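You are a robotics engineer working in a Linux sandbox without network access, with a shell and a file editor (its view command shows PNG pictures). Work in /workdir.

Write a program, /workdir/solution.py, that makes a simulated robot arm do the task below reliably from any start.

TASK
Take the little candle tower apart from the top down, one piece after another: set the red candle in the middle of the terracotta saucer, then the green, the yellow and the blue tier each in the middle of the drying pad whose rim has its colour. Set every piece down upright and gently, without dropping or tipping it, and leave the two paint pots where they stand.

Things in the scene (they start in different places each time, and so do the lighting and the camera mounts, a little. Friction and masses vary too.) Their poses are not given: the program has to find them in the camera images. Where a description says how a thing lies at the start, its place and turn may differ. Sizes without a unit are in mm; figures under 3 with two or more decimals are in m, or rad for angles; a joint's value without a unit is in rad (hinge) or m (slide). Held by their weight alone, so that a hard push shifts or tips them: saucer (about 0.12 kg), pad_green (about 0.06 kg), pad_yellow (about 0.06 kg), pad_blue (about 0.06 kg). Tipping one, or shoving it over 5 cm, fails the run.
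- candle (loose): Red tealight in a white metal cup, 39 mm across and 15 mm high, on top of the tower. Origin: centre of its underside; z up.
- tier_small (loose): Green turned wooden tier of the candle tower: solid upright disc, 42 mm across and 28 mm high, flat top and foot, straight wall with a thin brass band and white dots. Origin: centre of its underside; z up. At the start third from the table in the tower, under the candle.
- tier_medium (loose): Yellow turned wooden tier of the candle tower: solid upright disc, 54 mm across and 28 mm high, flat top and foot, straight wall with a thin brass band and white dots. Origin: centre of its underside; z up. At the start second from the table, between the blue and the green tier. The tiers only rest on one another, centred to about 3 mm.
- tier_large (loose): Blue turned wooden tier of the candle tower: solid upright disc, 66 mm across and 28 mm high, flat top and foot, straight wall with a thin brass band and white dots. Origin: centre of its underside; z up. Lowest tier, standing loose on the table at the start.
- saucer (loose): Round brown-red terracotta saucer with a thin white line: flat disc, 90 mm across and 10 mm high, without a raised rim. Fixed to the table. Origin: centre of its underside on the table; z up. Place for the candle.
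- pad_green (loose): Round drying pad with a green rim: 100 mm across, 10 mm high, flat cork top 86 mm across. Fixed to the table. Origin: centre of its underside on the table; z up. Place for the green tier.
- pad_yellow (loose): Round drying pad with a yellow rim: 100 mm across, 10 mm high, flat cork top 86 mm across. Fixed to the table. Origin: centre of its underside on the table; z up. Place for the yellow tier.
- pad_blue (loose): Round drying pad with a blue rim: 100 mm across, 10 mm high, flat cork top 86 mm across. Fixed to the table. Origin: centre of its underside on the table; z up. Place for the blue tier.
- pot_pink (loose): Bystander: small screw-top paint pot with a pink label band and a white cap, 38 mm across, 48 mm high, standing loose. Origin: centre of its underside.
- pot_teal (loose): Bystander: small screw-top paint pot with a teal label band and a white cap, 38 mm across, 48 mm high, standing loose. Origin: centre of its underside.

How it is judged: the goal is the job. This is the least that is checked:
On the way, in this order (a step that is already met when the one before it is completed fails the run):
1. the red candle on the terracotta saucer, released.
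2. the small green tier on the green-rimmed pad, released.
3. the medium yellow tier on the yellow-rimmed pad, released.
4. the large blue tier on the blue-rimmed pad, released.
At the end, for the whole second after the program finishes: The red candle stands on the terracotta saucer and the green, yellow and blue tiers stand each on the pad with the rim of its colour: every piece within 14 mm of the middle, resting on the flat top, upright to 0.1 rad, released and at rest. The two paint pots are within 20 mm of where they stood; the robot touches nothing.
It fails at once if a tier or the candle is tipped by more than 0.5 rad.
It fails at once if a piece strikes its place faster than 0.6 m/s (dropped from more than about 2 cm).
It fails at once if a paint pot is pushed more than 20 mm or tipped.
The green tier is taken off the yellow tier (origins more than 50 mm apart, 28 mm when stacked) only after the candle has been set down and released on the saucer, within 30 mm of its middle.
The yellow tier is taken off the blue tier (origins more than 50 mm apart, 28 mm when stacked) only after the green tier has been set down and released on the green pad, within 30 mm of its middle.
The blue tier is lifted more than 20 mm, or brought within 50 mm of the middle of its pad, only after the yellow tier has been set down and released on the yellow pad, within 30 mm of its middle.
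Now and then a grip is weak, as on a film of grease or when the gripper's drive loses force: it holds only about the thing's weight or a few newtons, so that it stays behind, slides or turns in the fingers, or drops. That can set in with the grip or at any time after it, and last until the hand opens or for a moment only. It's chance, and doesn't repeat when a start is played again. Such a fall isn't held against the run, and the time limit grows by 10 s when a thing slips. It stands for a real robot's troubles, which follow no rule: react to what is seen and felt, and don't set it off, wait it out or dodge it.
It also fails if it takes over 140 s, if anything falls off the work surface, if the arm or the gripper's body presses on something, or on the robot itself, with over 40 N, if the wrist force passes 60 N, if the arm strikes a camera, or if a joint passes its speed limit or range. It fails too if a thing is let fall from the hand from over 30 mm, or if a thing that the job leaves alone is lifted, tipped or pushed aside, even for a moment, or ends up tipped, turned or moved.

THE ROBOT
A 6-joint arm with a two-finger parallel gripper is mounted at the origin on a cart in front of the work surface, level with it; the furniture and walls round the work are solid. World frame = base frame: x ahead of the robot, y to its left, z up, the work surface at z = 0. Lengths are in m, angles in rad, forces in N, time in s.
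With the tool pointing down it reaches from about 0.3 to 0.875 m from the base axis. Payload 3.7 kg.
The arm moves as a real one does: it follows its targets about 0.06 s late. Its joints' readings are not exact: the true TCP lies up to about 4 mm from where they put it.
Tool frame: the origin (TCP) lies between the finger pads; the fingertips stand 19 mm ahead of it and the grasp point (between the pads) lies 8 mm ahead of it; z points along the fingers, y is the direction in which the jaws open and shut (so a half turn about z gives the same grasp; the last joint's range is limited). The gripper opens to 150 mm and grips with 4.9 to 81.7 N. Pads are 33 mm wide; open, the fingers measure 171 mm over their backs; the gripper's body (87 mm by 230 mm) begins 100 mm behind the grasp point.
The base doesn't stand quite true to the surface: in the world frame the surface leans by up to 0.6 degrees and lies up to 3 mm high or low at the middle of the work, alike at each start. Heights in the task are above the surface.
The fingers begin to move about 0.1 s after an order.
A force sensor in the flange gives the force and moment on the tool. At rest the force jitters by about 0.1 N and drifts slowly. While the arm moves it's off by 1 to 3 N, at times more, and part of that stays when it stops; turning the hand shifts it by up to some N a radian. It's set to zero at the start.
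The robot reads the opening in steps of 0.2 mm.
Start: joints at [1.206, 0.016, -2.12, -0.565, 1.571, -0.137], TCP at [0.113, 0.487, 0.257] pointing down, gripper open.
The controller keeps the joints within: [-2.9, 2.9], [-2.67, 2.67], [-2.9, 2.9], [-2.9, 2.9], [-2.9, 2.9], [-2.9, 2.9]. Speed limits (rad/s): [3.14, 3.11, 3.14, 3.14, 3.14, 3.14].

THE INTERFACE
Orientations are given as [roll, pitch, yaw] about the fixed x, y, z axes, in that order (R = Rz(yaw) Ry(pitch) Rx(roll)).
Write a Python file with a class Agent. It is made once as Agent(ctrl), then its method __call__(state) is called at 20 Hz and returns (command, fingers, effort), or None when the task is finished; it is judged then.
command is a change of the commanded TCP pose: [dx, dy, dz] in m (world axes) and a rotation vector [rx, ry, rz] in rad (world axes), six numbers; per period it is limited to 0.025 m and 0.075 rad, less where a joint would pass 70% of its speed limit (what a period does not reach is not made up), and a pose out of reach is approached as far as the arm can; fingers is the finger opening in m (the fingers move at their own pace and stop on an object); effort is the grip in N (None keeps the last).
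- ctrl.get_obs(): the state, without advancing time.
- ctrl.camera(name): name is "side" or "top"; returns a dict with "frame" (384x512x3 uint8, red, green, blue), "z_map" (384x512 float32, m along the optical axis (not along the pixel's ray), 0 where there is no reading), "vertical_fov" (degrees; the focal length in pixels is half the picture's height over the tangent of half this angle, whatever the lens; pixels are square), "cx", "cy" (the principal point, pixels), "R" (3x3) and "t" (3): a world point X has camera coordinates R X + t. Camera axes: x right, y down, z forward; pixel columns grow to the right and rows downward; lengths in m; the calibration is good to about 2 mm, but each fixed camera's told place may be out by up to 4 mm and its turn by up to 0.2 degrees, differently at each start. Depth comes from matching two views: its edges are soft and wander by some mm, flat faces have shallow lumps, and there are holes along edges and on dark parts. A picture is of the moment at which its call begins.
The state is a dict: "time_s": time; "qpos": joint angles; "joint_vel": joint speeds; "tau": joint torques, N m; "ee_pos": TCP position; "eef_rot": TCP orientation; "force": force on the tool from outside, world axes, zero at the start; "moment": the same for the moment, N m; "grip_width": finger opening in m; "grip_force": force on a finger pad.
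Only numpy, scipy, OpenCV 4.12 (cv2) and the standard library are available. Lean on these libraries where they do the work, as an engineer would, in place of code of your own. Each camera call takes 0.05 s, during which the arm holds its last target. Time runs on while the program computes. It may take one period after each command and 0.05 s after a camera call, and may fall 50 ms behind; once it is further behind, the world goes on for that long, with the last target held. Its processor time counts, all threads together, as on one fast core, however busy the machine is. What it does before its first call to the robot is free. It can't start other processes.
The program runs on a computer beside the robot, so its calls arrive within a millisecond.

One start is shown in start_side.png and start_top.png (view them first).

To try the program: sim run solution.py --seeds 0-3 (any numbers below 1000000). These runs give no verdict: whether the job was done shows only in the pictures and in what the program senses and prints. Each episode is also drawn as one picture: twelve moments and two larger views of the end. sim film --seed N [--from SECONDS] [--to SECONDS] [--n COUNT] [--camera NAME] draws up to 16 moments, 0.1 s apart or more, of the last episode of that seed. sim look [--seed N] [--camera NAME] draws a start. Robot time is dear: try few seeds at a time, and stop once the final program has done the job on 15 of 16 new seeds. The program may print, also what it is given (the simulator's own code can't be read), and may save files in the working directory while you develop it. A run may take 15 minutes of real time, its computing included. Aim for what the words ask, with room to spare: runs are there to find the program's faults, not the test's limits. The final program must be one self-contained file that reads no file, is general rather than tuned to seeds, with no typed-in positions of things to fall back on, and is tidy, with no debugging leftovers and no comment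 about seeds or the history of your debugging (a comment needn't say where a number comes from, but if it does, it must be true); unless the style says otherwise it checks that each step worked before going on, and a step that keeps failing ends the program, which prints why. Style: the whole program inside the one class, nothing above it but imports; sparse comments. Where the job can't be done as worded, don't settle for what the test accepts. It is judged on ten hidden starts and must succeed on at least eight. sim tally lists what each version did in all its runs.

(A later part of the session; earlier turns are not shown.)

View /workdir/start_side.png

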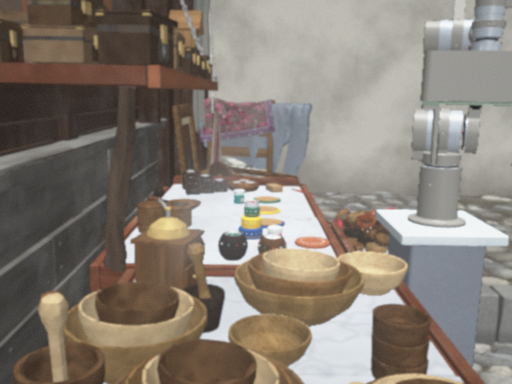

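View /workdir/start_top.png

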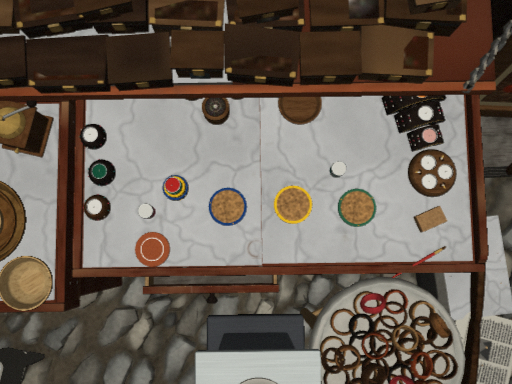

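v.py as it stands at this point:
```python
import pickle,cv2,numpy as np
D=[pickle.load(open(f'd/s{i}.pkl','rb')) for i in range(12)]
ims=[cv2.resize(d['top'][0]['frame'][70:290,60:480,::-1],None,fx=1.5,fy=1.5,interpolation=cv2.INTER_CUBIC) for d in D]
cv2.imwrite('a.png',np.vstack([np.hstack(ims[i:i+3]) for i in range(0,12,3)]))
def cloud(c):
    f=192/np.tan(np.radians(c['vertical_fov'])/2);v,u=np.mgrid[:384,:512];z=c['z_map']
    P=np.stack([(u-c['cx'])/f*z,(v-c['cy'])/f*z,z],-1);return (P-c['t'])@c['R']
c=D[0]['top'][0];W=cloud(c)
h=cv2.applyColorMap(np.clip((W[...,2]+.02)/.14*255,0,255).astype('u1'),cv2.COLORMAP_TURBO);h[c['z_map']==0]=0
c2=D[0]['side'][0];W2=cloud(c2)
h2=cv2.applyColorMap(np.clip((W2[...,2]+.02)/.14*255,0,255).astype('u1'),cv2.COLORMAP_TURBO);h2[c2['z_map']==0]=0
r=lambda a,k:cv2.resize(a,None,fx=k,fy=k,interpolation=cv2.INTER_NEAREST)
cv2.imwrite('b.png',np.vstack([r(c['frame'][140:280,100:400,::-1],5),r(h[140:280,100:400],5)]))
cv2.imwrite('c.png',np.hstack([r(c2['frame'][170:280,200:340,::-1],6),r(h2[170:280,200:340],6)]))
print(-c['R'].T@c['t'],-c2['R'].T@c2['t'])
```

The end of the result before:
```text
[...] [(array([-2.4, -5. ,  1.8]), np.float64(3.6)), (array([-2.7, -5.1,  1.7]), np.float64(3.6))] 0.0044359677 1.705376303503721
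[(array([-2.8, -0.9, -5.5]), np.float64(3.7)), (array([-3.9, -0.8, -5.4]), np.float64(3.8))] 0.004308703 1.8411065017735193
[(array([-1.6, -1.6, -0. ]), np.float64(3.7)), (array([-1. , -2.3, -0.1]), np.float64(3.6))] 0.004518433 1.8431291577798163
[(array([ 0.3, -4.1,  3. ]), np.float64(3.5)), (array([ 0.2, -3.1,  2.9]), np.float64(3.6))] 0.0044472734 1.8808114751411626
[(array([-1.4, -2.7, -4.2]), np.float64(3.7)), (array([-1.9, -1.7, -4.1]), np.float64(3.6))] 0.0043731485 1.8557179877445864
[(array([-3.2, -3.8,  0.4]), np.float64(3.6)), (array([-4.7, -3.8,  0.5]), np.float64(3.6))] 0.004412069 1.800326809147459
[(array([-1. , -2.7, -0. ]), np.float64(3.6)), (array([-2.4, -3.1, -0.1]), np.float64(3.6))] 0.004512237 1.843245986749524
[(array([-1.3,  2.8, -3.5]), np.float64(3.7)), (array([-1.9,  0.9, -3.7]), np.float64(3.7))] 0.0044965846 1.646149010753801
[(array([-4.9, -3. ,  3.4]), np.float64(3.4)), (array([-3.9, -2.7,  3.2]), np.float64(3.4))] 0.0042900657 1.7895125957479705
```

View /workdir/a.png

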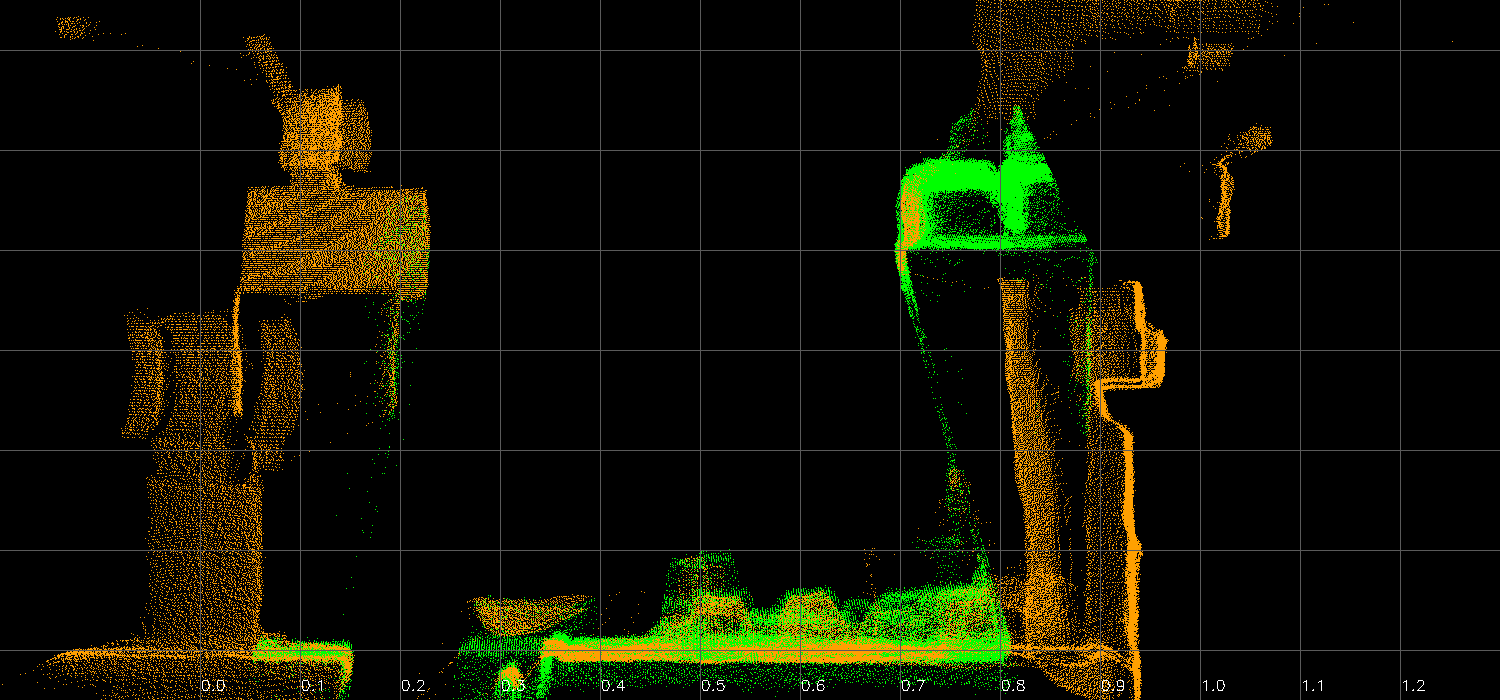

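```bash
cd /workdir; cat > v3.py <<'E'
exec(open('v.py').read().split("c=D[0]")[0])
T=np.zeros((256,180*4,3),'u1');out=[]
for d in D:
    c=d['top'][0];W=cloud(c);f=c['frame'].astype('f4')
    roi=(W[...,0]>.365)&(W[...,0]<.69)&(abs(W[...,1])<.38)
    w=np.median(f[roi],0);print(w)
    hsv=cv2.cvtColor(np.clip(f*200/w,0,255).astype('u1'),cv2.COLOR_RGB2HSV);p=hsv[roi].astype(int)
    T[255-p[:,1],((p[:,0]+20)%180)*4]=c['frame'][roi][:,::-1]
T=cv2.dilate(T,np.ones((1,4)));T=cv2.resize(T,None,fx=2,fy=3,interpolation=0)
for h in range(0,180,10):cv2.putText(T,str((h-20)%180),(h*8,760),0,.5,(255,0,255))
for s in range(0,255,25):cv2.putText(T,str(s),(1390,(255-s)*3),0,.5,(255,0,255))
cv2.imwrite('a.png',T)
E
python3 v3.py
```

View /workdir/a.png

```text
[195. 197. 195.]
[186. 189. 182.]
[198. 196. 192.]
[195. 197. 198.]
[178. 179. 177.]
[175. 177. 178.]
[170. 170. 169.]
[177. 175. 172.]
[183. 185. 189.]
[177. 176. 176.]
[206. 204. 202.]
[187. 187. 186.]
```

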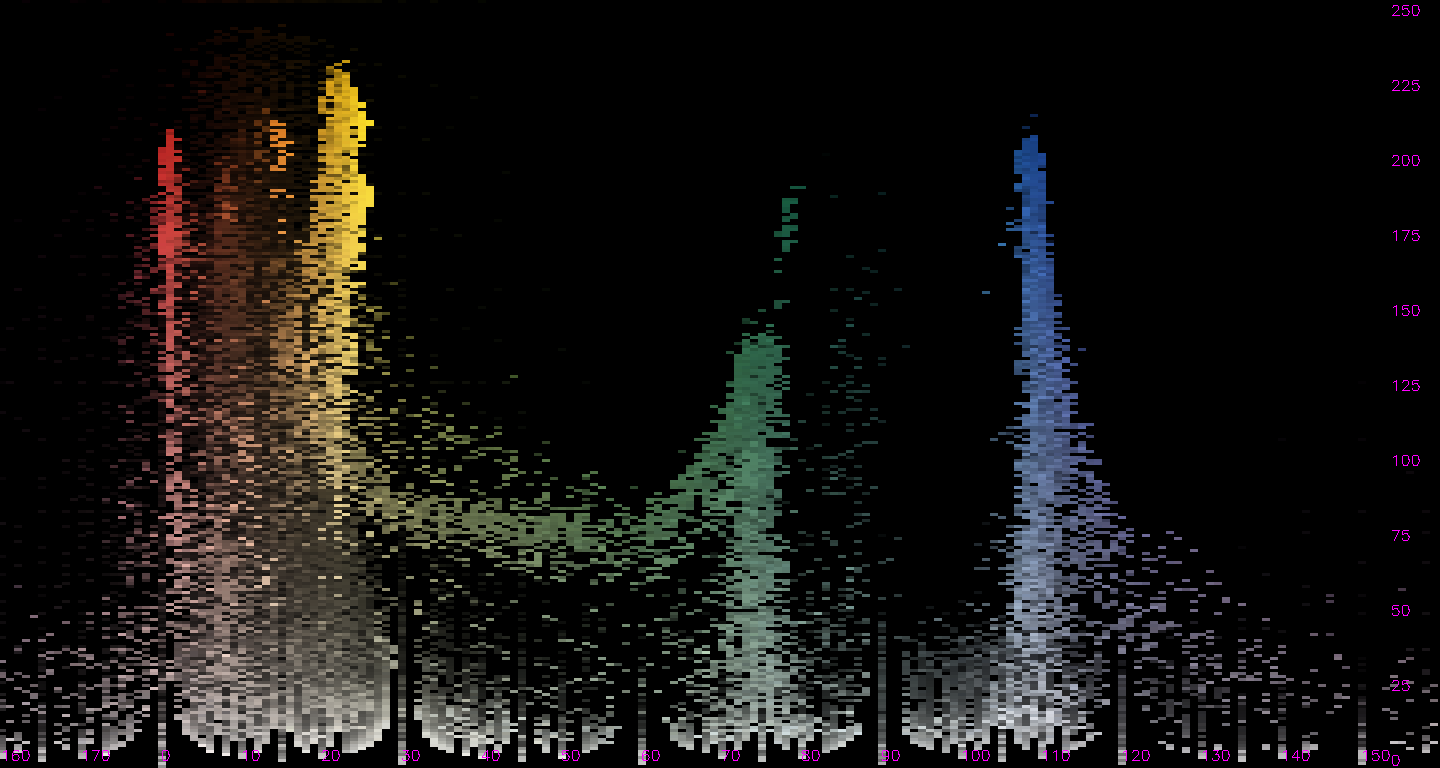

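```bash
cd /workdir; cat > solution.py <<'E'
from types import SimpleNamespace

import cv2
import numpy as np
from scipy import ndimage


class Agent:
    """Takes the candle tower apart: look, pick, carry low, set down by touch, look again.

    The steps are generators that yield one command per control period.
    Heights are above the work surface unless they are called z.
    """

    # name, colour, radius, height, colour of its place
    PIECES = (("candle", "red", 0.0195, 0.015, "terracotta"),
              ("green tier", "green", 0.021, 0.028, "green"),
              ("yellow tier", "yellow", 0.027, 0.028, "yellow"),
              ("blue tier", "blue", 0.033, 0.028, "blue"))
    # hue, hue tolerance, least saturation, least value
    COLOURS = {"red": (179, 4, 110, 90), "terracotta": (9, 4, 110, 100),
               "yellow": (25, 5, 130, 120), "green": (72, 12, 60, 40),
               "blue": (109, 8, 90, 50)}
    PAD_RADIUS, CORK_RADIUS, SAUCER_RADIUS, PLACE_HEIGHT = 0.050, 0.043, 0.045, 0.010
    WORK_X, WORK_Y = (0.30, 0.75), (-0.50, 0.50)

    DT = 0.05
    TIP, FINGER_WIDTH, FINGER_THICKNESS = 0.019, 0.033, 0.011
    EFFORT = 15.0
    JAW_GAP = 0.014        # beside the piece, on each side, before closing
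    TRAVEL_Z = 0.15        # fingers over the tower, gripper body under the shelf
    PARK = (0.26, 0.24)    # x and |y| at which the arm does not hide the table
    CLEARANCE = 0.028      # under a carried piece; more than it can slide in the fingers
    TOUCH_FORCE = 2.5
    CENTRED = 0.005
    ATTEMPTS = 5

    class Failure(Exception):
        """The job cannot go on."""

    class Retry(Exception):
        """This attempt went wrong: let go, look again and repeat."""

    def __init__(self, ctrl):
        self.ctrl = ctrl
        self.state = None
        self.pose = None            # commanded x, y, z, yaw
        self.fingers = 0.15
        self.held_width = None
        self.plane = None           # surface in the camera's world: z = plane . (x, y, 1)
        self.offset = np.zeros(3)   # robot's coordinates minus the camera's
        self.offset_rows = []
        self.places = {}
        self.steps = self.run()

    def __call__(self, state):
        self.state = state
        try:
            return next(self.steps, None)
        except self.Failure as why:
            self.say(f"giving up: {why}")
            return None

    def say(self, text):
        print(f"{self.state['time_s']:6.1f} s  {text}")

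    # ---- the job

    def run(self):
        self.pose = self.measured_pose()
        view = self.look()
        for *_, colour in self.PIECES:
            self.places[colour] = self.find_place(view, colour)
        pieces = [SimpleNamespace(name=n, colour=c, radius=r, height=h, goal=self.places[p].xy,
                                  stacked=sum(q[3] for q in self.PIECES[i + 1:]), xy=None, base=None)
                  for i, (n, c, r, h, p) in enumerate(self.PIECES)]
        self.find_piece(view, pieces[0])
        for piece in pieces[1:]:
            piece.xy = pieces[0].xy
        yield from self.measure_height(pieces[0])
        for piece in pieces:
            view = yield from self.transfer(view, piece)
        for piece in pieces:
            self.find_piece(view, piece)
            if not self.is_placed(piece, 2 * self.CENTRED):
                raise self.Failure(f"the {piece.name} is no longer in the middle of its place")
        self.say("all four pieces are in place")

    def transfer(self, view, piece):
        self.find_piece(view, piece)
        for attempt in range(self.ATTEMPTS):
            released_at = None
            try:
                yield from self.pick(view, piece)
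                yield from self.carry(view, piece)
                released_at = yield from self.set_down(piece)
            except self.Retry as why:
                self.say(f"{piece.name}: {why}")
            piece.xy = self.pose[:2] - self.offset[:2]
            yield from self.let_go(piece)
            yield from self.park()
            view = self.look()
            self.find_piece(view, piece)
            if released_at is not None:
                self.learn_offset(released_at, piece.xy)
            miss = np.linalg.norm(piece.xy - piece.goal)
            self.say(f"{piece.name}: seen {1000 * miss:.1f} mm from the middle of its place")
            if self.is_placed(piece, self.CENTRED * (1 if attempt < 2 else 2)):
                return view
        raise self.Failure(f"the {piece.name} is not in place after {self.ATTEMPTS} attempts")

    def is_placed(self, piece, tolerance):
        return piece.base == self.PLACE_HEIGHT and np.linalg.norm(piece.xy - piece.goal) < tolerance

    def measure_height(self, candle):
        """The camera's heights are too coarse for the low candle, so feel for its top."""
        self.fingers = 0.0
        top = self.tcp_for(candle.xy, candle.base + candle.height)
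        yield from self.travel(top + [0, 0, 0.016], 0.0)
        yield from self.wait_for_fingers()
        touched = yield from self.touch_down(top[2] - 0.014, 0.012)
        if touched is None:
            raise self.Failure("the top of the tower was not felt where it was seen")
        self.offset[2] = touched - top[2]
        yield from self.rise(touched + 0.008)

    def learn_offset(self, pose, seen_xy):
        """The jaws centre a piece, so along them its place shows the camera-to-robot offset."""
        axis = self.jaw_axis(pose[3])
        along = axis @ (pose[:2] - seen_xy)
        if abs(along) < 0.015:
            self.offset_rows.append([*axis, along])
            rows = np.vstack([self.offset_rows, 0.3 * np.eye(2, 3)])
            self.offset[:2] = np.linalg.lstsq(rows[:, :2], rows[:, 2], rcond=None)[0]

    def pick(self, view, piece):
        piece.tip = 0.3 * piece.height      # fingertips over the piece's underside
        yaw, gap = self.choose_yaw(view, piece)
        self.fingers = 2 * (piece.radius + gap)
        grasp = self.tcp_for(piece.xy, piece.base + piece.tip)
        yield from self.travel(grasp + [0, 0, piece.height - piece.tip + 0.008], yaw)
        yield from self.wait_for_fingers()
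        touched = yield from self.touch_down(grasp[2], 0.025)
        if touched is not None:
            piece.tip += touched + 0.002 - grasp[2]
            yield from self.rise(touched + 0.002)
            if piece.tip > piece.height - 0.003:
                raise self.Retry("the fingers met something on the way down")
        self.fingers = 2 * piece.radius - 0.012
        yield from self.wait_for_fingers()
        width = self.state["grip_width"]
        if abs(width - 2 * piece.radius) > 0.004:
            raise self.Retry(f"the fingers closed to {1000 * width:.1f} mm")
        self.held_width = width
        yield from self.rise(self.pose[2] + self.CLEARANCE, 0.06)
        yield from self.hold(3)

    def carry(self, view, piece):
        route, heights = self.plan_route(view, piece)
        points = np.array([self.tcp_for(xy, h + piece.tip) for xy, h in zip(route, heights)])
        yield from self.rise(max(points[0, 2], self.pose[2]), 0.06)
        yaws = np.linspace(self.pose[3], piece.place_yaw, len(points))
        yield from self.follow(np.c_[points, yaws], 0.2)
        yield from self.settle([*self.tcp_for(piece.goal, self.PLACE_HEIGHT + self.CLEARANCE + piece.tip),
                                piece.place_yaw], 0.08)

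    def set_down(self, piece):
        seat = self.tcp_for(piece.goal, self.PLACE_HEIGHT + piece.tip)[2]
        touched = yield from self.touch_down(seat - 0.005, 0.015)
        if touched is None:
            self.say(f"{piece.name}: lowered all the way without feeling its place")
        return self.measured_pose()

    def let_go(self, piece):
        self.held_width = None
        self.fingers = max(self.fingers, 2 * (piece.radius + 0.008))
        yield from self.wait_for_fingers()

    def park(self):
        side = 1.0 if self.pose[1] > 0 else -1.0
        yield from self.follow(self.arch([self.PARK[0], side * self.PARK[1], self.TRAVEL_Z], 0.0), 0.4)
        yield from self.hold(2)

    # ---- planning

    @staticmethod
    def jaw_axis(yaw):
        return np.array([np.sin(yaw), -np.cos(yaw)])

    def tcp_for(self, xy, tip_height):
        """TCP position that puts the fingertips at a height over a point seen by the camera."""
        return np.array([*xy, self.plane @ [*xy, 1.0] + tip_height + self.TIP]) + self.offset

    def obstacles(self, view, piece):
        """x, y and height of what stands on the table, without the piece and what is under it."""
        points = view.standing
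        own = 0.014 + (self.PIECES[-1][2] if piece.base > self.PLACE_HEIGHT else piece.radius - 0.005)
        return points[np.linalg.norm(points[:, :2] - piece.xy, axis=1) > own]

    def finger_room(self, points, xy, yaws, reach):
        """Distance from the open fingers to the nearest of the points, for each yaw."""
        near = points[np.linalg.norm(points - xy, axis=1) < 0.12] - xy
        along = np.abs(near @ self.jaw_axis(yaws)) - reach - self.FINGER_THICKNESS
        across = np.abs(near @ self.jaw_axis(yaws + np.pi / 2)) - self.FINGER_WIDTH / 2
        outside = np.hypot(np.maximum(along, 0), np.maximum(across, 0))
        return (outside + np.minimum(np.maximum(along, across), 0)).min(axis=0, initial=0.02)

    def choose_yaw(self, view, piece):
        """Yaws for pick and place that leave the fingers room, equal if possible so that errors cancel."""
        things = self.obstacles(view, piece)
        at_pick = things[things[:, 2] > piece.base - 0.010, :2]
        if piece.base == 0.0:
            turn = np.linspace(0, 2 * np.pi, 60)
            rims = [p.xy + p.radius * self.jaw_axis(turn).T for p in self.places.values()]
            at_pick = np.vstack([at_pick, *rims])
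        yaws = np.radians(np.arange(-90, 91, 5))
        for gap in (self.JAW_GAP, 0.6 * self.JAW_GAP):
            pick = self.finger_room(at_pick, piece.xy, yaws, piece.radius + gap)
            if pick.max() > 0.008:
                break
        place = self.finger_room(things[:, :2], piece.goal, yaws, piece.radius + 0.008)
        score = (pick - 0.002 * np.abs(yaws))[:, None] + place - 0.006 * np.abs(yaws[:, None] - yaws)
        i, j = np.unravel_index(score.argmax(), score.shape)
        piece.place_yaw = yaws[j]
        return yaws[i], gap

    def plan_route(self, view, piece):
        """A curve that goes round things rather than over them, and the piece's height along it."""
        things = self.obstacles(view, piece)
        start, end = piece.xy, piece.goal
        s = np.linspace(0, 1, 60)[:, None]
        normal = np.array([start[1] - end[1], end[0] - start[0]])
        normal /= max(np.linalg.norm(normal), 0.15)
        others = np.array([p.xy for p in self.places.values() if p.xy is not end])
        bends = np.linspace(-0.21, 0.21, 7)
        reach = piece.radius + 0.008 + self.FINGER_THICKNESS + 0.010
        best = None
        for a in bends:
            for b in bends:
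                route = start + s * (end - start) + 3 * s * (1 - s) * ((1 - s) * a + s * b) * normal
                step = np.linalg.norm(np.gradient(route, axis=0), axis=1)
                near = np.hypot(route[:, :1] - things[:, 0], route[:, 1:] - things[:, 1]) < reach
                under = np.where(near, things[:, 2], 0).max(axis=1, initial=0)
                over_place = np.linalg.norm(route[:, None] - others, axis=2).min(axis=1) < 0.05 + piece.radius
                astray = (route[:, 0] < min(0.41, start[0], end[0])) | (route[:, 0] > max(0.62, start[0], end[0]))
                cost = step @ (1 + 8 * (under > 0) + 2 * over_place + 50 * astray)
                if best is None or cost < best[0]:
                    best = cost, route, under, np.cumsum(step)
        _, route, under, distance = best
        leaving = np.linalg.norm(route - start, axis=1) < reach + self.PIECES[-1][2]
        need = np.maximum(np.maximum(under, piece.base * leaving), self.PLACE_HEIGHT) + self.CLEARANCE
        ramped = (need - 0.8 * np.abs(distance[:, None] - distance)).max(axis=1)
        return route, ndimage.uniform_filter1d(ndimage.maximum_filter1d(ramped, 5), 5, mode="nearest")

    # ---- motion

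    def measured_pose(self):
        return np.array([*self.state["ee_pos"], self.state["eef_rot"][2]])

    def command(self, pose):
        change = np.asarray(pose) - self.pose
        self.pose = self.pose + change
        yield np.array([*change[:3], 0.0, 0.0, change[3]]), self.fingers, self.EFFORT
        if self.held_width is not None and self.state["grip_width"] < self.held_width - 0.004:
            raise self.Retry("it slipped out of the fingers")

    def hold(self, periods):
        for _ in range(periods):
            yield from self.command(self.pose)

    def wait_for_fingers(self):
        widths = []
        while len(widths) < 6 or np.ptp(widths[-4:]) > 0.0005:
            if abs(self.state["grip_width"] - self.fingers) < 0.001:
                return
            if len(widths) > 80:
                raise self.Failure("the fingers do not come to rest")
            yield from self.hold(1)
            widths.append(self.state["grip_width"])

    def follow(self, poses, speed):
        """Run through the poses, speeding up and slowing down smoothly."""
        poses = np.vstack([self.pose, poses])
        distance = np.r_[0, np.cumsum(np.linalg.norm(np.diff(poses, axis=0) * [1, 1, 1, 0.35], axis=1))]
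        ramp = np.hanning(4 + int(20 * speed))[1:-1]
        profile = np.cumsum(np.convolve(np.ones(int(distance[-1] / speed / self.DT) + 1), ramp))
        for d in distance[-1] * profile / profile[-1]:
            yield from self.command([np.interp(d, distance, column) for column in poses.T])

    def rise(self, z, speed=0.1):
        if z > self.pose[2] + 0.0002:
            yield from self.follow([[*self.pose[:2], z, self.pose[3]]], speed)

    def arch(self, position, yaw):
        """Up, across at travel height and down, with rounded corners."""
        goal = np.array([*position, yaw])
        if np.linalg.norm(goal[:2] - self.pose[:2]) < 0.005:
            return goal[None]
        corners = np.array([self.pose, self.pose, goal, goal])
        corners[1:3, 2] = np.maximum(corners[1:3, 2], self.TRAVEL_Z)
        distance = np.r_[0, np.cumsum(np.linalg.norm(np.diff(corners[:, :3], axis=0), axis=1))]
        d = np.arange(-0.03, distance[-1] + 0.03, 0.002)
        path = np.array([np.interp(d, distance, column) for column in corners.T]).T
        return ndimage.uniform_filter1d(path, 25, axis=0, mode="nearest")

    def travel(self, position, yaw):
        yield from self.follow(self.arch(position, yaw), 0.35)
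        yield from self.settle([*position, yaw], 0.05)

    def settle(self, goal, speed):
        """Go to the goal and take out what the arm has not followed."""
        for _ in range(4):
            if np.abs(goal - self.pose).max() > 0.0002:
                yield from self.follow([goal], speed)
            yield from self.hold(4)
            error = np.abs(goal - self.measured_pose())
            if error[:3].max() < 0.001 and error[3] < 0.02:
                return
            self.pose = self.measured_pose()
        raise self.Failure(f"the arm does not reach {np.round(goal, 3)}")

    def touch_down(self, lowest, speed):
        """Go straight down until something pushes back; return the TCP's z there, or None."""
        forces, heights = [self.state["force"][2]], [self.state["ee_pos"][2]]
        waited = 0
        while waited < 3:
            waited += self.pose[2] <= lowest + 1e-6
            yield from self.command([*self.pose[:2], max(self.pose[2] - speed * self.DT, lowest), self.pose[3]])
            push = self.state["force"][2] - np.median(forces[-12:])
            forces.append(self.state["force"][2])
            heights.append(self.state["ee_pos"][2])
            if push > self.TOUCH_FORCE:
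                yield from self.command([*self.pose[:2], heights[-1], self.pose[3]])
                return heights[-1]
        return None

    # ---- vision

    def look(self):
        shots = [self.ctrl.camera("top") for _ in range(2)]
        cam = shots[0]
        depths = np.array([shot["z_map"] for shot in shots])
        depth = cv2.medianBlur((depths.sum(0) / np.maximum((depths > 0).sum(0), 1)).astype(np.float32), 5)
        rows, cols = depth.shape
        focal = rows / 2 / np.tan(np.radians(cam["vertical_fov"]) / 2)
        v, u = np.mgrid[:rows, :cols]
        rays = np.dstack([(u - cam["cx"]) / focal, (v - cam["cy"]) / focal, np.ones(u.shape)]) @ cam["R"]
        eye = -cam["R"].T @ cam["t"]
        cloud = eye + rays * depth[..., None]
        x, y, z = np.moveaxis(cloud, 2, 0)
        in_work = (depth > 0) & (x > self.WORK_X[0]) & (x < self.WORK_X[1]) & (y > self.WORK_Y[0]) & (y < self.WORK_Y[1])
        rgb = np.mean([shot["frame"] for shot in shots], axis=0, dtype=np.float32)
        table = in_work & (np.abs(z) < 0.018) & (np.ptp(rgb, axis=2) < 0.2 * rgb.max(axis=2))
        if table.sum() < 5000:
            raise self.Failure("the work surface is not in view")
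        if self.plane is None:
            self.plane = np.linalg.lstsq(np.c_[x[table], y[table], np.ones(table.sum())], z[table], rcond=None)[0]
        height = z - (self.plane[0] * x + self.plane[1] * y + self.plane[2])
        balanced = np.clip(rgb * 190 / np.median(rgb[table], axis=0), 0, 255).astype(np.uint8)
        standing = in_work & (height > 0.021) & (height < 0.12) & (u % 2 == 0) & (v % 2 == 0)
        return SimpleNamespace(hsv=cv2.cvtColor(balanced, cv2.COLOR_RGB2HSV), height=height, rays=rays, eye=eye,
                               focal=focal, cam=cam, standing=np.c_[x[standing], y[standing], height[standing]],
                               rgb=balanced)

    def mask(self, view, colour):
        hue, tolerance, saturation, value = self.COLOURS[colour]
        h, s, v = np.moveaxis(view.hsv.astype(np.int16), 2, 0)
        return ((np.abs((h - hue + 90) % 180 - 90) <= tolerance) & (s >= saturation) & (v >= value)).astype(np.uint8)

    def find_place(self, view, colour):
        """Match a ring of the colour on the picture as laid flat at the places' height."""
        cell = 0.001
        x, y = np.meshgrid(np.arange(*self.WORK_X, cell), np.arange(*self.WORK_Y, cell), indexing="ij")
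        z = self.plane[0] * x + self.plane[1] * y + self.plane[2] + self.PLACE_HEIGHT
        local = (np.dstack([x, y, z]) @ view.cam["R"].T + view.cam["t"]).astype(np.float32)
        pixels = view.focal * local[..., :2] / local[..., 2:] + [view.cam["cx"], view.cam["cy"]]
        flat = cv2.remap(self.mask(view, colour).astype(np.float32), pixels.astype(np.float32), None, cv2.INTER_LINEAR)
        r = cell * np.hypot(*np.mgrid[-60:61, -60:61])
        radius = self.SAUCER_RADIUS if colour == "terracotta" else self.PAD_RADIUS
        if colour == "terracotta":
            ring, beside = r < radius, (r >= radius) & (r < radius + 0.008)
        else:
            ring = (r > self.CORK_RADIUS) & (r < radius)
            beside = ~ring & (r > self.CORK_RADIUS - 0.007) & (r < radius + 0.007)
        score = cv2.filter2D(flat, -1, ring / ring.sum() - beside / beside.sum(), borderType=cv2.BORDER_CONSTANT)
        peak = np.unravel_index(score.argmax(), score.shape)
        if score[peak] < 0.4:
            raise self.Failure(f"the {colour} place is not in view")
        return SimpleNamespace(xy=np.array([x[peak], y[peak]]), radius=radius, score=score[peak])

    def find_piece(self, view, piece):
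        """Update where the piece stands from the round face of its colour nearest to where it was."""
        kernel = cv2.getStructuringElement(cv2.MORPH_ELLIPSE, (7, 7))
        mask = ndimage.binary_fill_holes(self.mask(view, piece.colour)) if piece.colour == "red" else self.mask(view, piece.colour)
        count, labels = cv2.connectedComponents(cv2.morphologyEx(mask.astype(np.uint8), cv2.MORPH_OPEN, kernel))
        found = []
        for label in range(1, count):
            blob = labels == label
            core = cv2.erode(blob.astype(np.uint8), kernel) > 0
            if not core.any():
                continue
            seen = np.median(view.height[core]) - piece.height
            base = min((0.0, self.PLACE_HEIGHT, piece.stacked), key=lambda level: abs(level - seen))
            if abs(base - seen) > 0.012:
                continue
            # The wall is shaded differently from the top face, and is left out.
            blob[blob] = np.linalg.norm(view.rgb[blob] - np.median(view.rgb[core], axis=0), axis=1) < 35
            if blob.sum() < 30:
                continue
            rays = view.rays[blob]
            normal = np.array([-self.plane[0], -self.plane[1], 1.0])
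            reach = (self.plane[2] + base + piece.height - normal @ view.eye) / (rays @ normal)
            face = (view.eye + rays * reach[:, None])[:, :2]
            xy = face.mean(axis=0)
            radii = 2 * np.sqrt(np.linalg.eigvalsh(np.cov(face.T)))
            if radii[0] < 0.7 * piece.radius or radii[1] > 1.2 * piece.radius:
                continue
            if base <= self.PLACE_HEIGHT:
                on_place = any(np.linalg.norm(xy - p.xy) < p.radius for p in self.places.values())
                base = self.PLACE_HEIGHT if on_place else 0.0
            found.append((xy, base, seen, radii))
        if not found:
            raise self.Failure(f"the {piece.name} is not seen standing upright")
        if piece.xy is None:
            piece.xy, piece.base, *piece.dbg = max(found, key=lambda f: f[1])
        else:
            piece.xy, piece.base, *piece.dbg = min(found, key=lambda f: np.linalg.norm(f[0] - piece.xy))
E
cat > off.py <<'E'
import pickle,numpy as np,time,cv2
from types import SimpleNamespace as NS
from solution import Agent
np.set_printoptions(precision=3,suppress=True)
for i in range(12):
    d=pickle.load(open(f'd/s{i}.pkl','rb'));it=iter(d['top']*9)
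    a=Agent(NS(camera=lambda n:next(it)));t=time.time();v=a.look();t1=time.time()
    for c in('terracotta','green','yellow','blue'):a.places[c]=a.find_place(v,c)
    t2=time.time()
    p=NS(name='c',colour='red',radius=.0195,height=.015,stacked=.084,xy=None,goal=a.places['terracotta'].xy);a.find_piece(v,p)
    y=a.choose_yaw(v,p);t3=time.time();r,h=a.plan_route(v,p)
    print(i,[(q.xy,round(float(q.score),2)) for q in a.places.values()],p.xy,p.base,p.dbg,np.array([*y,p.place_yaw]),len(v.standing),np.diff([t,t1,t2,t3,time.time()]))
E
python3 off.py | sed 's/array//g;s/np.float64//g'
```

```text
0 [(([0.585, 0.244]), 0.82), (([ 0.547, -0.306]), 0.61), (([ 0.564, -0.042]), 0.77), (([0.456, 0.301]), 0.73)] [ 0.515 -0.174] 0.084 [(0.07549873196556631), ([0.016, 0.017])] [0.    0.014 0.   ] 1440 [0.079 0.287 0.022 0.05 ]
1 [(([ 0.642, -0.196]), 0.84), (([ 0.419, -0.268]), 0.63), (([0.596, 0.193]), 0.78), (([0.493, 0.301]), 0.67)] [0.49  0.095] 0.084 [(0.07487146708677532), ([0.016, 0.017])] [0.    0.014 0.   ] 1441 [0.064 0.23  0.015 0.07 ]
2 [(([0.456, 0.024]), 0.83), (([0.543, 0.173]), 0.55), (([0.424, 0.278]), 0.72), (([ 0.618, -0.028]), 0.63)] [ 0.554 -0.146] 0.084 [(0.07418132518760295), ([0.016, 0.017])] [0.    0.014 0.   ] 1383 [0.065 0.226 0.011 0.051]
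3 [(([ 0.412, -0.275]), 0.76), (([ 0.598, -0.098]), 0.62), (([0.63 , 0.159]), 0.75), (([ 0.447, -0.039]), 0.7)] [0.435 0.164] 0.084 [(0.0765742090415673), ([0.016, 0.017])] [0.    0.014 0.   ] 1417 [0.059 0.217 0.011 0.052]
4 [(([0.598, 0.122]), 0.82), (([0.483, 0.032]), 0.6), (([0.541, 0.25 ]), 0.75), (([ 0.568, -0.216]), 0.71)] [ 0.44  -0.194] 0.084 [(0.077285012246199), ([0.016, 0.017])] [0.    0.014 0.   ] 1495 [0.054 0.228 0.014 0.063]
5 [(([ 0.636, -0.146]), 0.84), (([0.459, 0.292]), 0.64), (([0.468, 0.103]), 0.77), (([0.558, 0.207]), 0.67)] [ 0.549 -0.31 ] 0.084 [(0.07664653819366028), ([0.016, 0.017])] [0.    0.014 0.   ] 1383 [0.054 0.241 0.016 0.069]
6 [(([0.488, 0.015]), 0.81), (([0.501, 0.26 ]), 0.6), (([ 0.589, -0.143]), 0.74), (([ 0.462, -0.175]), 0.61)] [0.633 0.24 ] 0.084 [(0.07638256095447479), ([0.016, 0.017])] [0.    0.014 0.   ] 1406 [0.063 0.242 0.016 0.07 ]
7 [(([ 0.438, -0.339]), 0.85), (([0.516, 0.138]), 0.59), (([ 0.545, -0.24 ]), 0.78), (([0.466, 0.3  ]), 0.7)] [ 0.478 -0.088] 0.084 [(0.0770861968449909), ([0.016, 0.017])] [0.    0.014 0.   ] 1450 [0.062 0.241 0.016 0.074]
8 [(([0.591, 0.225]), 0.83), (([ 0.613, -0.233]), 0.62), (([0.414, 0.246]), 0.76), (([ 0.418, -0.269]), 0.7)] [0.472 0.096] 0.084 [(0.07505304282017734), ([0.016, 0.017])] [0.    0.014 0.   ] 1393 [0.066 0.261 0.016 0.075]
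9 [(([0.473, 0.268]), 0.82), (([ 0.547, -0.327]), 0.62), (([0.614, 0.21 ]), 0.76), (([ 0.618, -0.184]), 0.67)] [ 0.488 -0.102] 0.084 [(0.07537415303351665), ([0.016, 0.017])] [0.    0.014 0.   ] 1371 [0.065 0.257 0.015 0.073]
10 [(([ 0.5  , -0.276]), 0.81), (([0.615, 0.222]), 0.58), (([0.546, 0.081]), 0.75), (([ 0.613, -0.187]), 0.68)] [0.487 0.309] 0.084 [(0.07431845705273242), ([0.016, 0.017])] [0.    0.014 0.   ] 1380 [0.061 0.232 0.018 0.07 ]
11 [(([ 0.482, -0.002]), 0.83), (([ 0.591, -0.111]), 0.63), (([0.565, 0.094]), 0.74), (([0.474, 0.188]), 0.69)] [ 0.492 -0.228] 0.084 [(0.07437055562248528), ([0.016, 0.017])] [0.    0.014 0.   ] 1506 [0.061 0.241 0.015 0.069]
```

```bash
cd /workdir; cat > wrap.txt <<'E'


import pickle
Base = Agent
class Agent(Base):
    def __init__(s, c):
        s.L=[]; s.V=[]; s.tag=None
        def cam(n):
            d=c.camera(n); s.V.append((s.state['time_s'],d))
            if s.tag is None: s.tag=int(abs(d['t'][0])*1e8)
            return d
        super().__init__(SimpleNamespace(camera=cam))
    def find_piece(s,v,p):
        super().find_piece(v,p); s.say(f"  {p.name} {p.xy.round(4)} {p.base:.3f} {getattr(p,'dbg','')} off {(s.offset*1e3).round(1)}")
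    def touch_down(s,lo,sp):
        r=yield from super().touch_down(lo,sp)
        s.say(f"  touch {None if r is None else round((r-lo)*1e3,1)} above lowest, yaw {s.pose[3]:.2f}")
        return r
    def __call__(s, st):
        r=super().__call__(st)
        s.L.append((st,None if s.pose is None else s.pose.copy(),s.fingers,s.held_width))
        if r is None: pickle.dump((s.L,s.V),open(f'/workdir/d/log{s.tag}.pkl','wb')); print('log',s.tag)
        return r
E
cat solution.py wrap.txt > dev.py; sim run dev.py --seeds 0; ls pics
```

```text
seed 0: ran (47.27 s, 0.12 s of it while the program computed)
  peaks (forces smoothed over 0.04 s; joint_speed as a share of its limit): {'wrist_N': 10.6, 'joint_speed': 0.42}
  printed:
       0.0 s    candle [ 0.5153 -0.174 ] 0.084 [np.float64(0.07573321345503636), array([0.01612206, 0.01669631])] off [0. 0. 0.]
       5.3 s    touch 9.6 above lowest, yaw 0.00
       5.6 s    candle [ 0.5153 -0.174 ] 0.084 [np.float64(0.07573321345503636), array([0.01612206, 0.01669631])] off [ 0.   0.  -4.4]
       7.1 s    touch None above lowest, yaw 0.00
      13.3 s    touch 4.4 above lowest, yaw 0.00
      15.2 s    candle [0.5856 0.2465] 0.010 [np.float64(0.001952529087787206), array([0.01599179, 0.01696948])] off [ 0.   0.  -4.4]
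      15.2 s  candle: seen 2.6 mm from the middle of its place
      15.2 s    green tier [ 0.5151 -0.1735] 0.056 [np.float64(0.053870095528678566), array([0.01908009, 0.01968719])] off [-0.  -2.1 -4.4]
      18.7 s    touch None above lowest, yaw 0.00
      23.3 s    touch 5.1 above lowest, yaw 0.00
      25.2 s    green tier [ 0.5471 -0.3035] 0.010 [np.float64(0.007412202191557259), array([0.01885152, 0.02022677])] off [-0.  -2.1 -4.4]
      25.2 s  green tier: seen 2.6 mm from the middle of its place
      25.2 s    yellow tier [ 0.5139 -0.1711] 0.028 [np.float64(0.026045902403604885), array([0.0240603 , 0.02477339])] off [ 0.  -3.4 -4.4]
      28.1 s    touch None above lowest, yaw 0.00
      32.6 s    touch 4.6 above lowest, yaw 0.00
      34.7 s    yellow tier [ 0.5642 -0.0426] 0.010 [np.float64(0.00530978811826258), array([0.02376625, 0.02488203])] off [ 0.  -3.4 -4.4]
      34.7 s  yellow tier: seen 0.6 mm from the middle of its place
      34.7 s    blue tier [ 0.5129 -0.1711] 0.000 [np.float64(-0.0015228886035043541), array([0.03098087, 0.03125918])] off [ 0.  -3.3 -4.4]
      37.7 s    touch None above lowest, yaw 0.00
      44.2 s    touch 4.2 above lowest, yaw 0.00
      45.9 s    blue tier [0.4565 0.299 ] 0.010 [np.float64(0.006858080906430055), array([0.02951683, 0.03044559])] off [ 0.  -3.3 -4.4]
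      45.9 s  blue tier: seen 2.0 mm from the middle of its place
      45.9 s    candle [0.5855 0.2465] 0.010 [np.float64(0.0008653574823880364), array([0.01598377, 0.01686189])] off [ 0.  -2.7 -4.4]
      45.9 s    green tier [ 0.5471 -0.3037] 0.010 [np.float64(0.007646866249434035), array([0.01891699, 0.01997025])] off [ 0.  -2.7 -4.4]
      45.9 s    yellow tier [ 0.5642 -0.0426] 0.010 [np.float64(0.005799403574808914), array([0.02376625, 0.02488203])] off [ 0.  -2.7 -4.4]
      45.9 s    blue tier [0.4565 0.299 ] 0.010 [np.float64(0.006858080906430055), array([0.02951683, 0.03044559])] off [ 0.  -2.7 -4.4]
      45.9 s  all four pieces are in place
    log 2048228
seed 0 drawn, picture: /workdir/pics/film_15_0.png
1 run
film_15_0.png
```

View /workdir/pics/film_15_0.png

```bash
cd /workdir; cat > lg.py <<'E'
import pickle,sys,numpy as np
np.set_printoptions(precision=1,suppress=True,linewidth=200)
L,V=pickle.load(open(f'd/log{sys.argv[1]}.pkl','rb'))
for st,p,f,h in L:
    if float(sys.argv[2])<=st['time_s']<=float(sys.argv[3]): print(f"{st['time_s']:.2f}",st['ee_pos']*1e3,f"cz{p[2]*1e3:.1f}",st['force'],f"w{st['grip_width']*1e3:.1f}/{f*1e3:.0f} g{st['grip_force']:.1f}")
E
python3 lg.py 2048228 4.6 8.8; echo; python3 lg.py 2048228 12.6 14
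```

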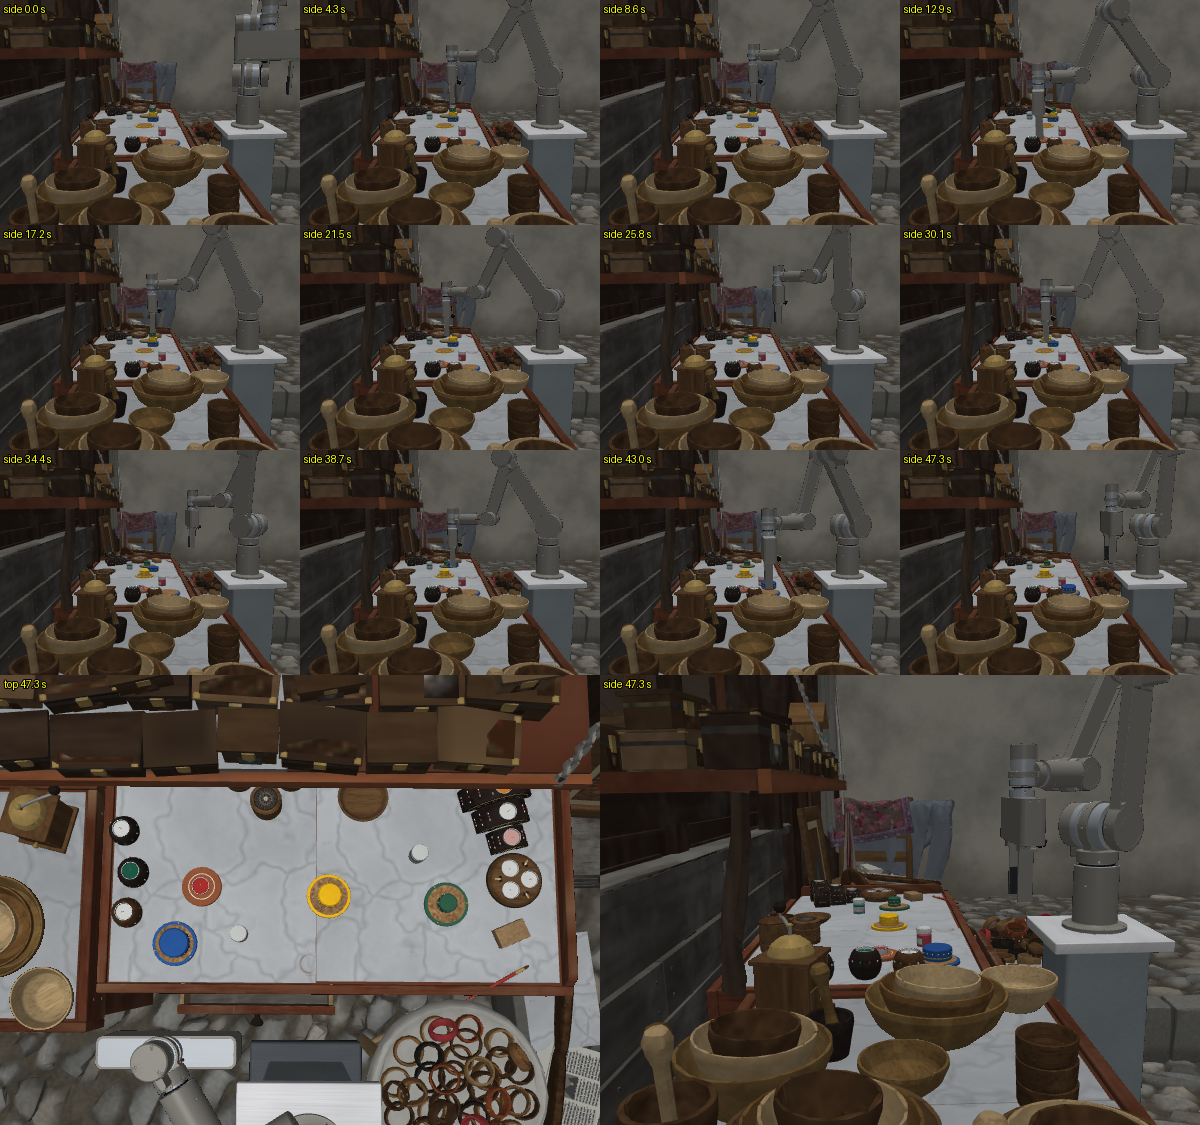

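```text
4.62 [ 515.4 -173.8  123.6] cz122.2 [ 7.  -8.8  0.2] w0.4/0 g0.0
4.67 [ 515.4 -173.8  123. ] cz121.6 [ 7.1 -9.  -0.1] w0.4/0 g0.0
4.72 [ 515.4 -173.9  122.4] cz121.0 [ 7.2 -8.5  0.4] w0.4/0 g0.0
4.77 [ 515.3 -173.9  121.8] cz120.4 [ 7.  -8.9  0.1] w0.4/0 g0.0
4.82 [ 515.4 -173.9  121.2] cz119.8 [ 7.3 -8.6  0. ] w0.4/0 g0.0
4.87 [ 515.3 -173.9  120.6] cz119.2 [ 7.2 -8.8  0.3] w0.4/0 g0.0
4.92 [ 515.4 -173.9  120. ] cz118.6 [ 7.6 -8.3  0.4] w0.4/0 g0.0
4.97 [ 515.4 -173.8  119.4] cz118.0 [ 7.3 -8.5  0.3] w0.4/0 g0.0
5.02 [ 515.3 -173.8  118.8] cz117.4 [ 7.2 -8.7  0.1] w0.4/0 g0.0
5.07 [ 515.4 -173.8  118.2] cz116.8 [ 7.3 -8.8 -0.1] w0.4/0 g0.0
5.12 [ 515.4 -173.9  117.6] cz116.2 [ 6.9 -8.6  0.2] w0.4/0 g0.0
5.17 [ 515.4 -173.9  117. ] cz115.6 [ 6.8 -9.5  0.1] w0.4/0 g0.0
5.22 [ 515.4 -173.9  116.4] cz115.0 [ 7.3 -9.1  0.7] w0.4/0 g0.0
5.27 [ 515.7 -174.   116.2] cz116.2 [ 6.2 -8.5  7. ] w0.4/0 g3.3
5.32 [ 516.  -174.2  116.2] cz116.8 [ 5.7 -7.9  8. ] w0.4/0 g4.0
5.37 [ 515.9 -174.1  116.3] cz118.8 [ 8.3 -9.   3.1] w0.4/0 g1.3
5.42 [ 515.3 -173.8  116.3] cz121.7 [ 7.6 -8.5  0.3] w0.4/0 g0.5
5.47 [ 514.3 -173.4  117. ] cz123.7 [ 7.  -8.5 -0.9] w0.4/0 g0.0
5.52 [ 514.  -173.2  119.3] cz124.2 [ 6.7 -9.2 -0.3] w0.4/0 g0.0
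5.57 [ 514.7 -173.5  122.5] cz124.2 [ 6.8 -9.   0.3] w0.4/67 g0.0
5.62 [ 515.6 -174.   124.8] cz124.2 [ 6.9 -8.2  0.7] w0.4/67 g0.0
5.67 [ 515.9 -174.1  125.4] cz124.2 [ 7.3 -8.5  0.2] w0.4/67 g0.0
5.72 [ 515.7 -174.   125.3] cz124.2 [ 7.3 -8.5 -0.8] w4.3/67 g0.0
5.77 [ 515.7 -174.   125.3] cz124.2 [ 7.3 -8.6 -0.8] w11.5/67 g0.0
5.82 [ 515.7 -174.   125.3] cz124.2 [ 7.5 -8.4 -0.5] w19.7/67 g0.0
5.87 [ 515.7 -174.   125.3] cz124.2 [ 7.2 -8.5 -0.4] w28.2/67 g0.0
5.92 [ 515.6 -174.   125.2] cz124.2 [ 7.5 -8.6 -0.5] w37.1/67 g0.0
5.97 [ 515.6 -174.   125. ] cz124.2 [ 7.4 -8.9 -0.2] w45.8/67 g0.0
6.02 [ 515.6 -174.   124.9] cz124.2 [ 7.2 -8.3 -0.5] w54.7/67 g0.0
6.07 [ 515.5 -174.   124.8] cz124.2 [ 7.3 -8.4 -0.2] w62.3/67 g0.0
6.12 [ 515.5 -173.9  124.7] cz124.2 [ 7.2 -8.4 -0.7] w65.3/67 g0.0
6.17 [ 515.5 -174.   124.7] cz124.2 [ 7.  -8.4 -0.4] w66.4/67 g0.0
6.22 [ 515.5 -173.9  124.6] cz123.0 [ 7.2 -8.6 -0.5] w66.8/67 g0.0
6.27 [ 515.5 -173.9  124.5] cz121.7 [ 7.2 -8.9 -0.1] w66.8/67 g0.0
6.32 [ 515.4 -173.9  123.6] cz120.5 [ 7.1 -8.6  0.2] w67.1/67 g0.0
6.37 [ 515.5 -173.9  122.3] cz119.2 [ 7.4 -8.7  0.1] w67.1/67 g0.0
6.42 [ 515.3 -173.8  120.7] cz118.0 [ 6.8 -8.4 -0.3] w67.1/67 g0.0
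6.47 [ 515.2 -173.8  119.2] cz116.7 [ 6.8 -8.6  0.3] w67.1/67 g0.0
6.52 [ 515.1 -173.7  117.8] cz115.5 [ 6.8 -8.9 -0. ] w67.1/67 g0.0
6.57 [ 515.1 -173.7  116.5] cz114.2 [ 6.8 -9.  -0.1] w67.1/67 g0.0
6.62 [ 515.2 -173.8  115.3] cz113.0 [ 7.2 -8.1  0.3] w67.1/67 g0.0
6.67 [ 515.2 -173.8  114.2] cz111.7 [ 7.7 -8.4  0.2] w67.1/67 g0.0
6.72 [ 515.3 -173.8  113. ] cz110.5 [ 7.5 -8.5  0.4] w67.1/67 g0.0
6.77 [ 515.3 -173.8  111.8] cz109.2 [ 7.1 -8.6 -0. ] w67.1/67 g0.0
6.82 [ 515.3 -173.8  110.5] cz108.0 [ 7.2 -8.5 -0.1] w67.1/67 g0.0
6.87 [ 515.3 -173.8  109.3] cz106.7 [ 7.1 -8.1  0.4] w67.1/67 g0.0
6.92 [ 515.3 -173.8  108.1] cz105.7 [ 6.7 -8.3  0.7] w67.1/67 g0.0
6.97 [ 515.3 -173.8  106.9] cz105.7 [ 6.9 -8.7  0.3] w67.1/67 g0.0
7.02 [ 515.2 -173.8  105.8] cz105.7 [ 7.1 -8.6 -0.1] w67.1/67 g0.0
7.07 [ 515.  -173.7  105.2] cz105.7 [ 7.1 -8.6 -0.1] w67.1/67 g0.0
7.12 [ 515.  -173.7  105.2] cz105.7 [ 7.1 -8.5  0.1] w67.1/27 g0.0
7.17 [ 515.  -173.7  105.3] cz105.7 [ 7.2 -8.4  0.2] w67.1/27 g0.0
7.22 [ 515.  -173.7  105.2] cz105.7 [ 7.  -8.5  0.1] w67.1/27 g0.0
7.27 [ 515.  -173.7  105.2] cz105.7 [ 6.8 -8.4  0. ] w63.1/27 g0.0
7.32 [ 515.  -173.7  105.3] cz105.7 [ 7.1 -8.5  0.1] w56.0/27 g0.0
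7.37 [ 515.1 -173.7  105.3] cz105.7 [ 7.1 -8.3 -0. ] w47.7/27 g0.0
7.42 [ 515.  -173.7  105.3] cz105.7 [ 6.9 -8.5 -0.1] w39.3/27 g0.0
7.47 [ 515.1 -173.7  105.3] cz105.7 [ 7.3 -8.7 -0.1] w37.3/27 g15.0
7.52 [ 515.1 -173.7  105.4] cz105.7 [ 7.5 -8.5 -0.1] w37.3/27 g15.0
7.57 [ 515.1 -173.7  105.5] cz105.7 [ 7.5 -8.4 -0. ] w37.3/27 g15.0
7.62 [ 515.1 -173.8  105.6] cz106.4 [ 7.4 -8.2 -0. ] w37.3/27 g15.0
7.67 [ 515.2 -173.8  105.8] cz108.5 [ 7.4 -8.1 -1. ] w37.3/27 g15.0
7.72 [ 515.2 -173.8  106.4] cz111.3 [ 7.9 -8.1 -0.8] w37.3/27 g15.0
7.77 [ 514.8 -173.6  107.8] cz114.1 [ 7.4 -8.1 -1.2] w37.3/27 g15.0
7.82 [ 514.8 -173.6  110.5] cz116.9 [ 7.5 -8.1 -1.2] w37.3/27 g15.0
7.87 [ 515.1 -173.7  113.9] cz119.7 [ 7.7 -8.4 -0.2] w37.3/27 g15.0
7.92 [ 515.5 -173.9  117.5] cz122.5 [ 7.3 -7.1 -0.1] w37.3/27 g15.0
7.97 [ 515.7 -174.   120.7] cz125.3 [ 7.1 -8.6 -0.5] w37.3/27 g15.0
8.02 [ 515.7 -174.   123.5] cz128.1 [ 7.2 -8.9 -0.6] w37.3/27 g15.0
8.07 [ 515.6 -174.   126.2] cz130.9 [ 7.1 -7.9 -0.7] w37.3/27 g15.0
8.12 [ 515.5 -173.9  128.9] cz133.0 [ 7.1 -8.3 -0.5] w37.3/27 g15.0
8.17 [ 515.5 -173.9  131.5] cz133.7 [ 6.7 -8.6 -0.5] w37.3/27 g15.0
8.22 [ 515.7 -174.   133.9] cz133.7 [ 6.7 -8.3  0.2] w37.3/27 g15.0
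8.27 [ 516.  -174.2  135.3] cz133.7 [ 7.2 -8.4  0. ] w37.3/27 g15.0
8.32 [ 516.  -174.1  135.3] cz133.7 [ 6.9 -8.4 -0.7] w37.3/27 g15.0
8.37 [ 515.9 -174.1  135.3] cz133.7 [ 7.  -8.7 -0.6] w37.3/27 g15.0
8.42 [ 515.9 -174.1  135.2] cz133.7 [ 7.2 -8.6 -0.3] w37.3/27 g15.0
8.47 [ 515.4 -173.8  134.8] cz133.7 [ 7.5 -9.5  0.3] w37.3/27 g15.0
8.52 [ 513.9 -172.3  133.9] cz133.7 [ 7.8 -9.4 -0.6] w37.3/27 g15.0
8.57 [ 511.1 -168.6  133.2] cz133.7 [  9.  -10.4  -1.1] w37.3/27 g15.0
8.62 [ 506.9 -162.4  132.9] cz133.7 [  8.2 -11.4  -1. ] w37.3/27 g15.0
8.67 [ 501.8 -154.3  132.7] cz133.7 [  7.6 -10.2  -1.5] w37.3/27 g15.0
8.72 [ 496.6 -145.3  132.6] cz133.7 [ 7.8 -9.5  0.8] w37.3/27 g15.0
8.77 [ 491.8 -136.1  132.7] cz133.7 [ 8.7 -9.  -0.7] w37.3/27 g15.0

12.62 [585.1 244.1  39. ] cz37.3 [ 7.5 -8.3  0.5] w37.3/27 g15.0
12.67 [585.1 244.1  38.2] cz36.6 [ 7.  -8.7  0. ] w37.3/27 g15.0
12.72 [585.1 244.1  37.5] cz35.8 [ 7.3 -8.4 -0.2] w37.3/27 g15.0
12.77 [585.1 244.1  36.7] cz35.1 [ 7.4 -8.3  0.3] w37.3/27 g15.0
12.82 [585.1 244.   36. ] cz34.3 [ 7.5 -8.4 -0.2] w37.3/27 g15.0
12.87 [585.1 244.1  35.3] cz33.6 [ 7.4 -8.6  0.3] w37.3/27 g15.0
12.92 [585.1 244.1  34.5] cz32.8 [ 7.4 -8.9  0. ] w37.3/27 g15.0
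12.97 [585.1 244.1  33.7] cz32.1 [ 7.7 -9.   0.7] w37.3/27 g15.0
13.02 [585.1 244.1  33. ] cz31.3 [ 8.  -9.   0.1] w37.3/27 g15.0
13.07 [585.1 244.1  32.2] cz30.6 [ 8.  -8.3  0.3] w37.3/27 g15.0
13.12 [585.1 244.1  31.5] cz29.8 [ 7.4 -8.3  0.3] w37.3/27 g15.0
13.17 [585.1 244.1  30.7] cz29.1 [ 7.2 -8.3  0.6] w37.3/27 g15.0
13.22 [585.4 244.2  30.4] cz30.4 [ 4.9 -9.5  9.6] w37.3/27 g15.0
13.27 [585.7 244.3  30.4] cz30.4 [ 5.  -9.3  8.8] w37.3/55 g15.0
13.32 [585.7 244.3  30.5] cz30.4 [ 7.7 -8.6  2. ] w37.3/55 g15.0
13.37 [585.6 244.2  30.5] cz30.4 [ 7.7 -8.4  3.6] w37.3/55 g15.0
13.42 [585.2 244.1  30.1] cz30.4 [ 6.8 -8.3  0.3] w41.0/55 g0.0
13.47 [585. 244.  30.] cz30.4 [ 6.8 -8.1  0.1] w48.2/55 g0.0
13.52 [584.9 244.   29.9] cz30.4 [ 6.9 -8.1  0.4] w52.7/55 g0.0
13.57 [584.9 244.   29.9] cz30.7 [ 6.6 -8.3  0.2] w54.2/55 g0.0
13.62 [584.8 244.   29.9] cz32.0 [ 6.9 -8.3  0. ] w54.7/55 g0.0
13.67 [584.7 244.   30.1] cz35.4 [ 7.2 -8.3 -0.3] w54.9/55 g0.0
13.72 [584.4 243.9  31.1] cz41.8 [ 7.1 -8.1 -1.2] w54.9/55 g0.0
13.77 [583.8 243.7  33.7] cz51.7 [ 7.2 -8.5 -1.1] w54.9/55 g0.0
13.82 [582.9 243.4  38.9] cz65.1 [ 6.6 -9.4 -2.7] w54.9/55 g0.0
13.87 [582.2 243.2  47.7] cz81.5 [ 6.1 -8.5 -2.4] w54.9/55 g0.0
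13.92 [581.9 243.1  60.5] cz99.9 [ 6.1 -9.9 -3. ] w54.9/55 g0.0
13.97 [582.1 243.2  76.9] cz119.4 [ 5.9 -8.6 -0.2] w54.9/55 g0.0
```

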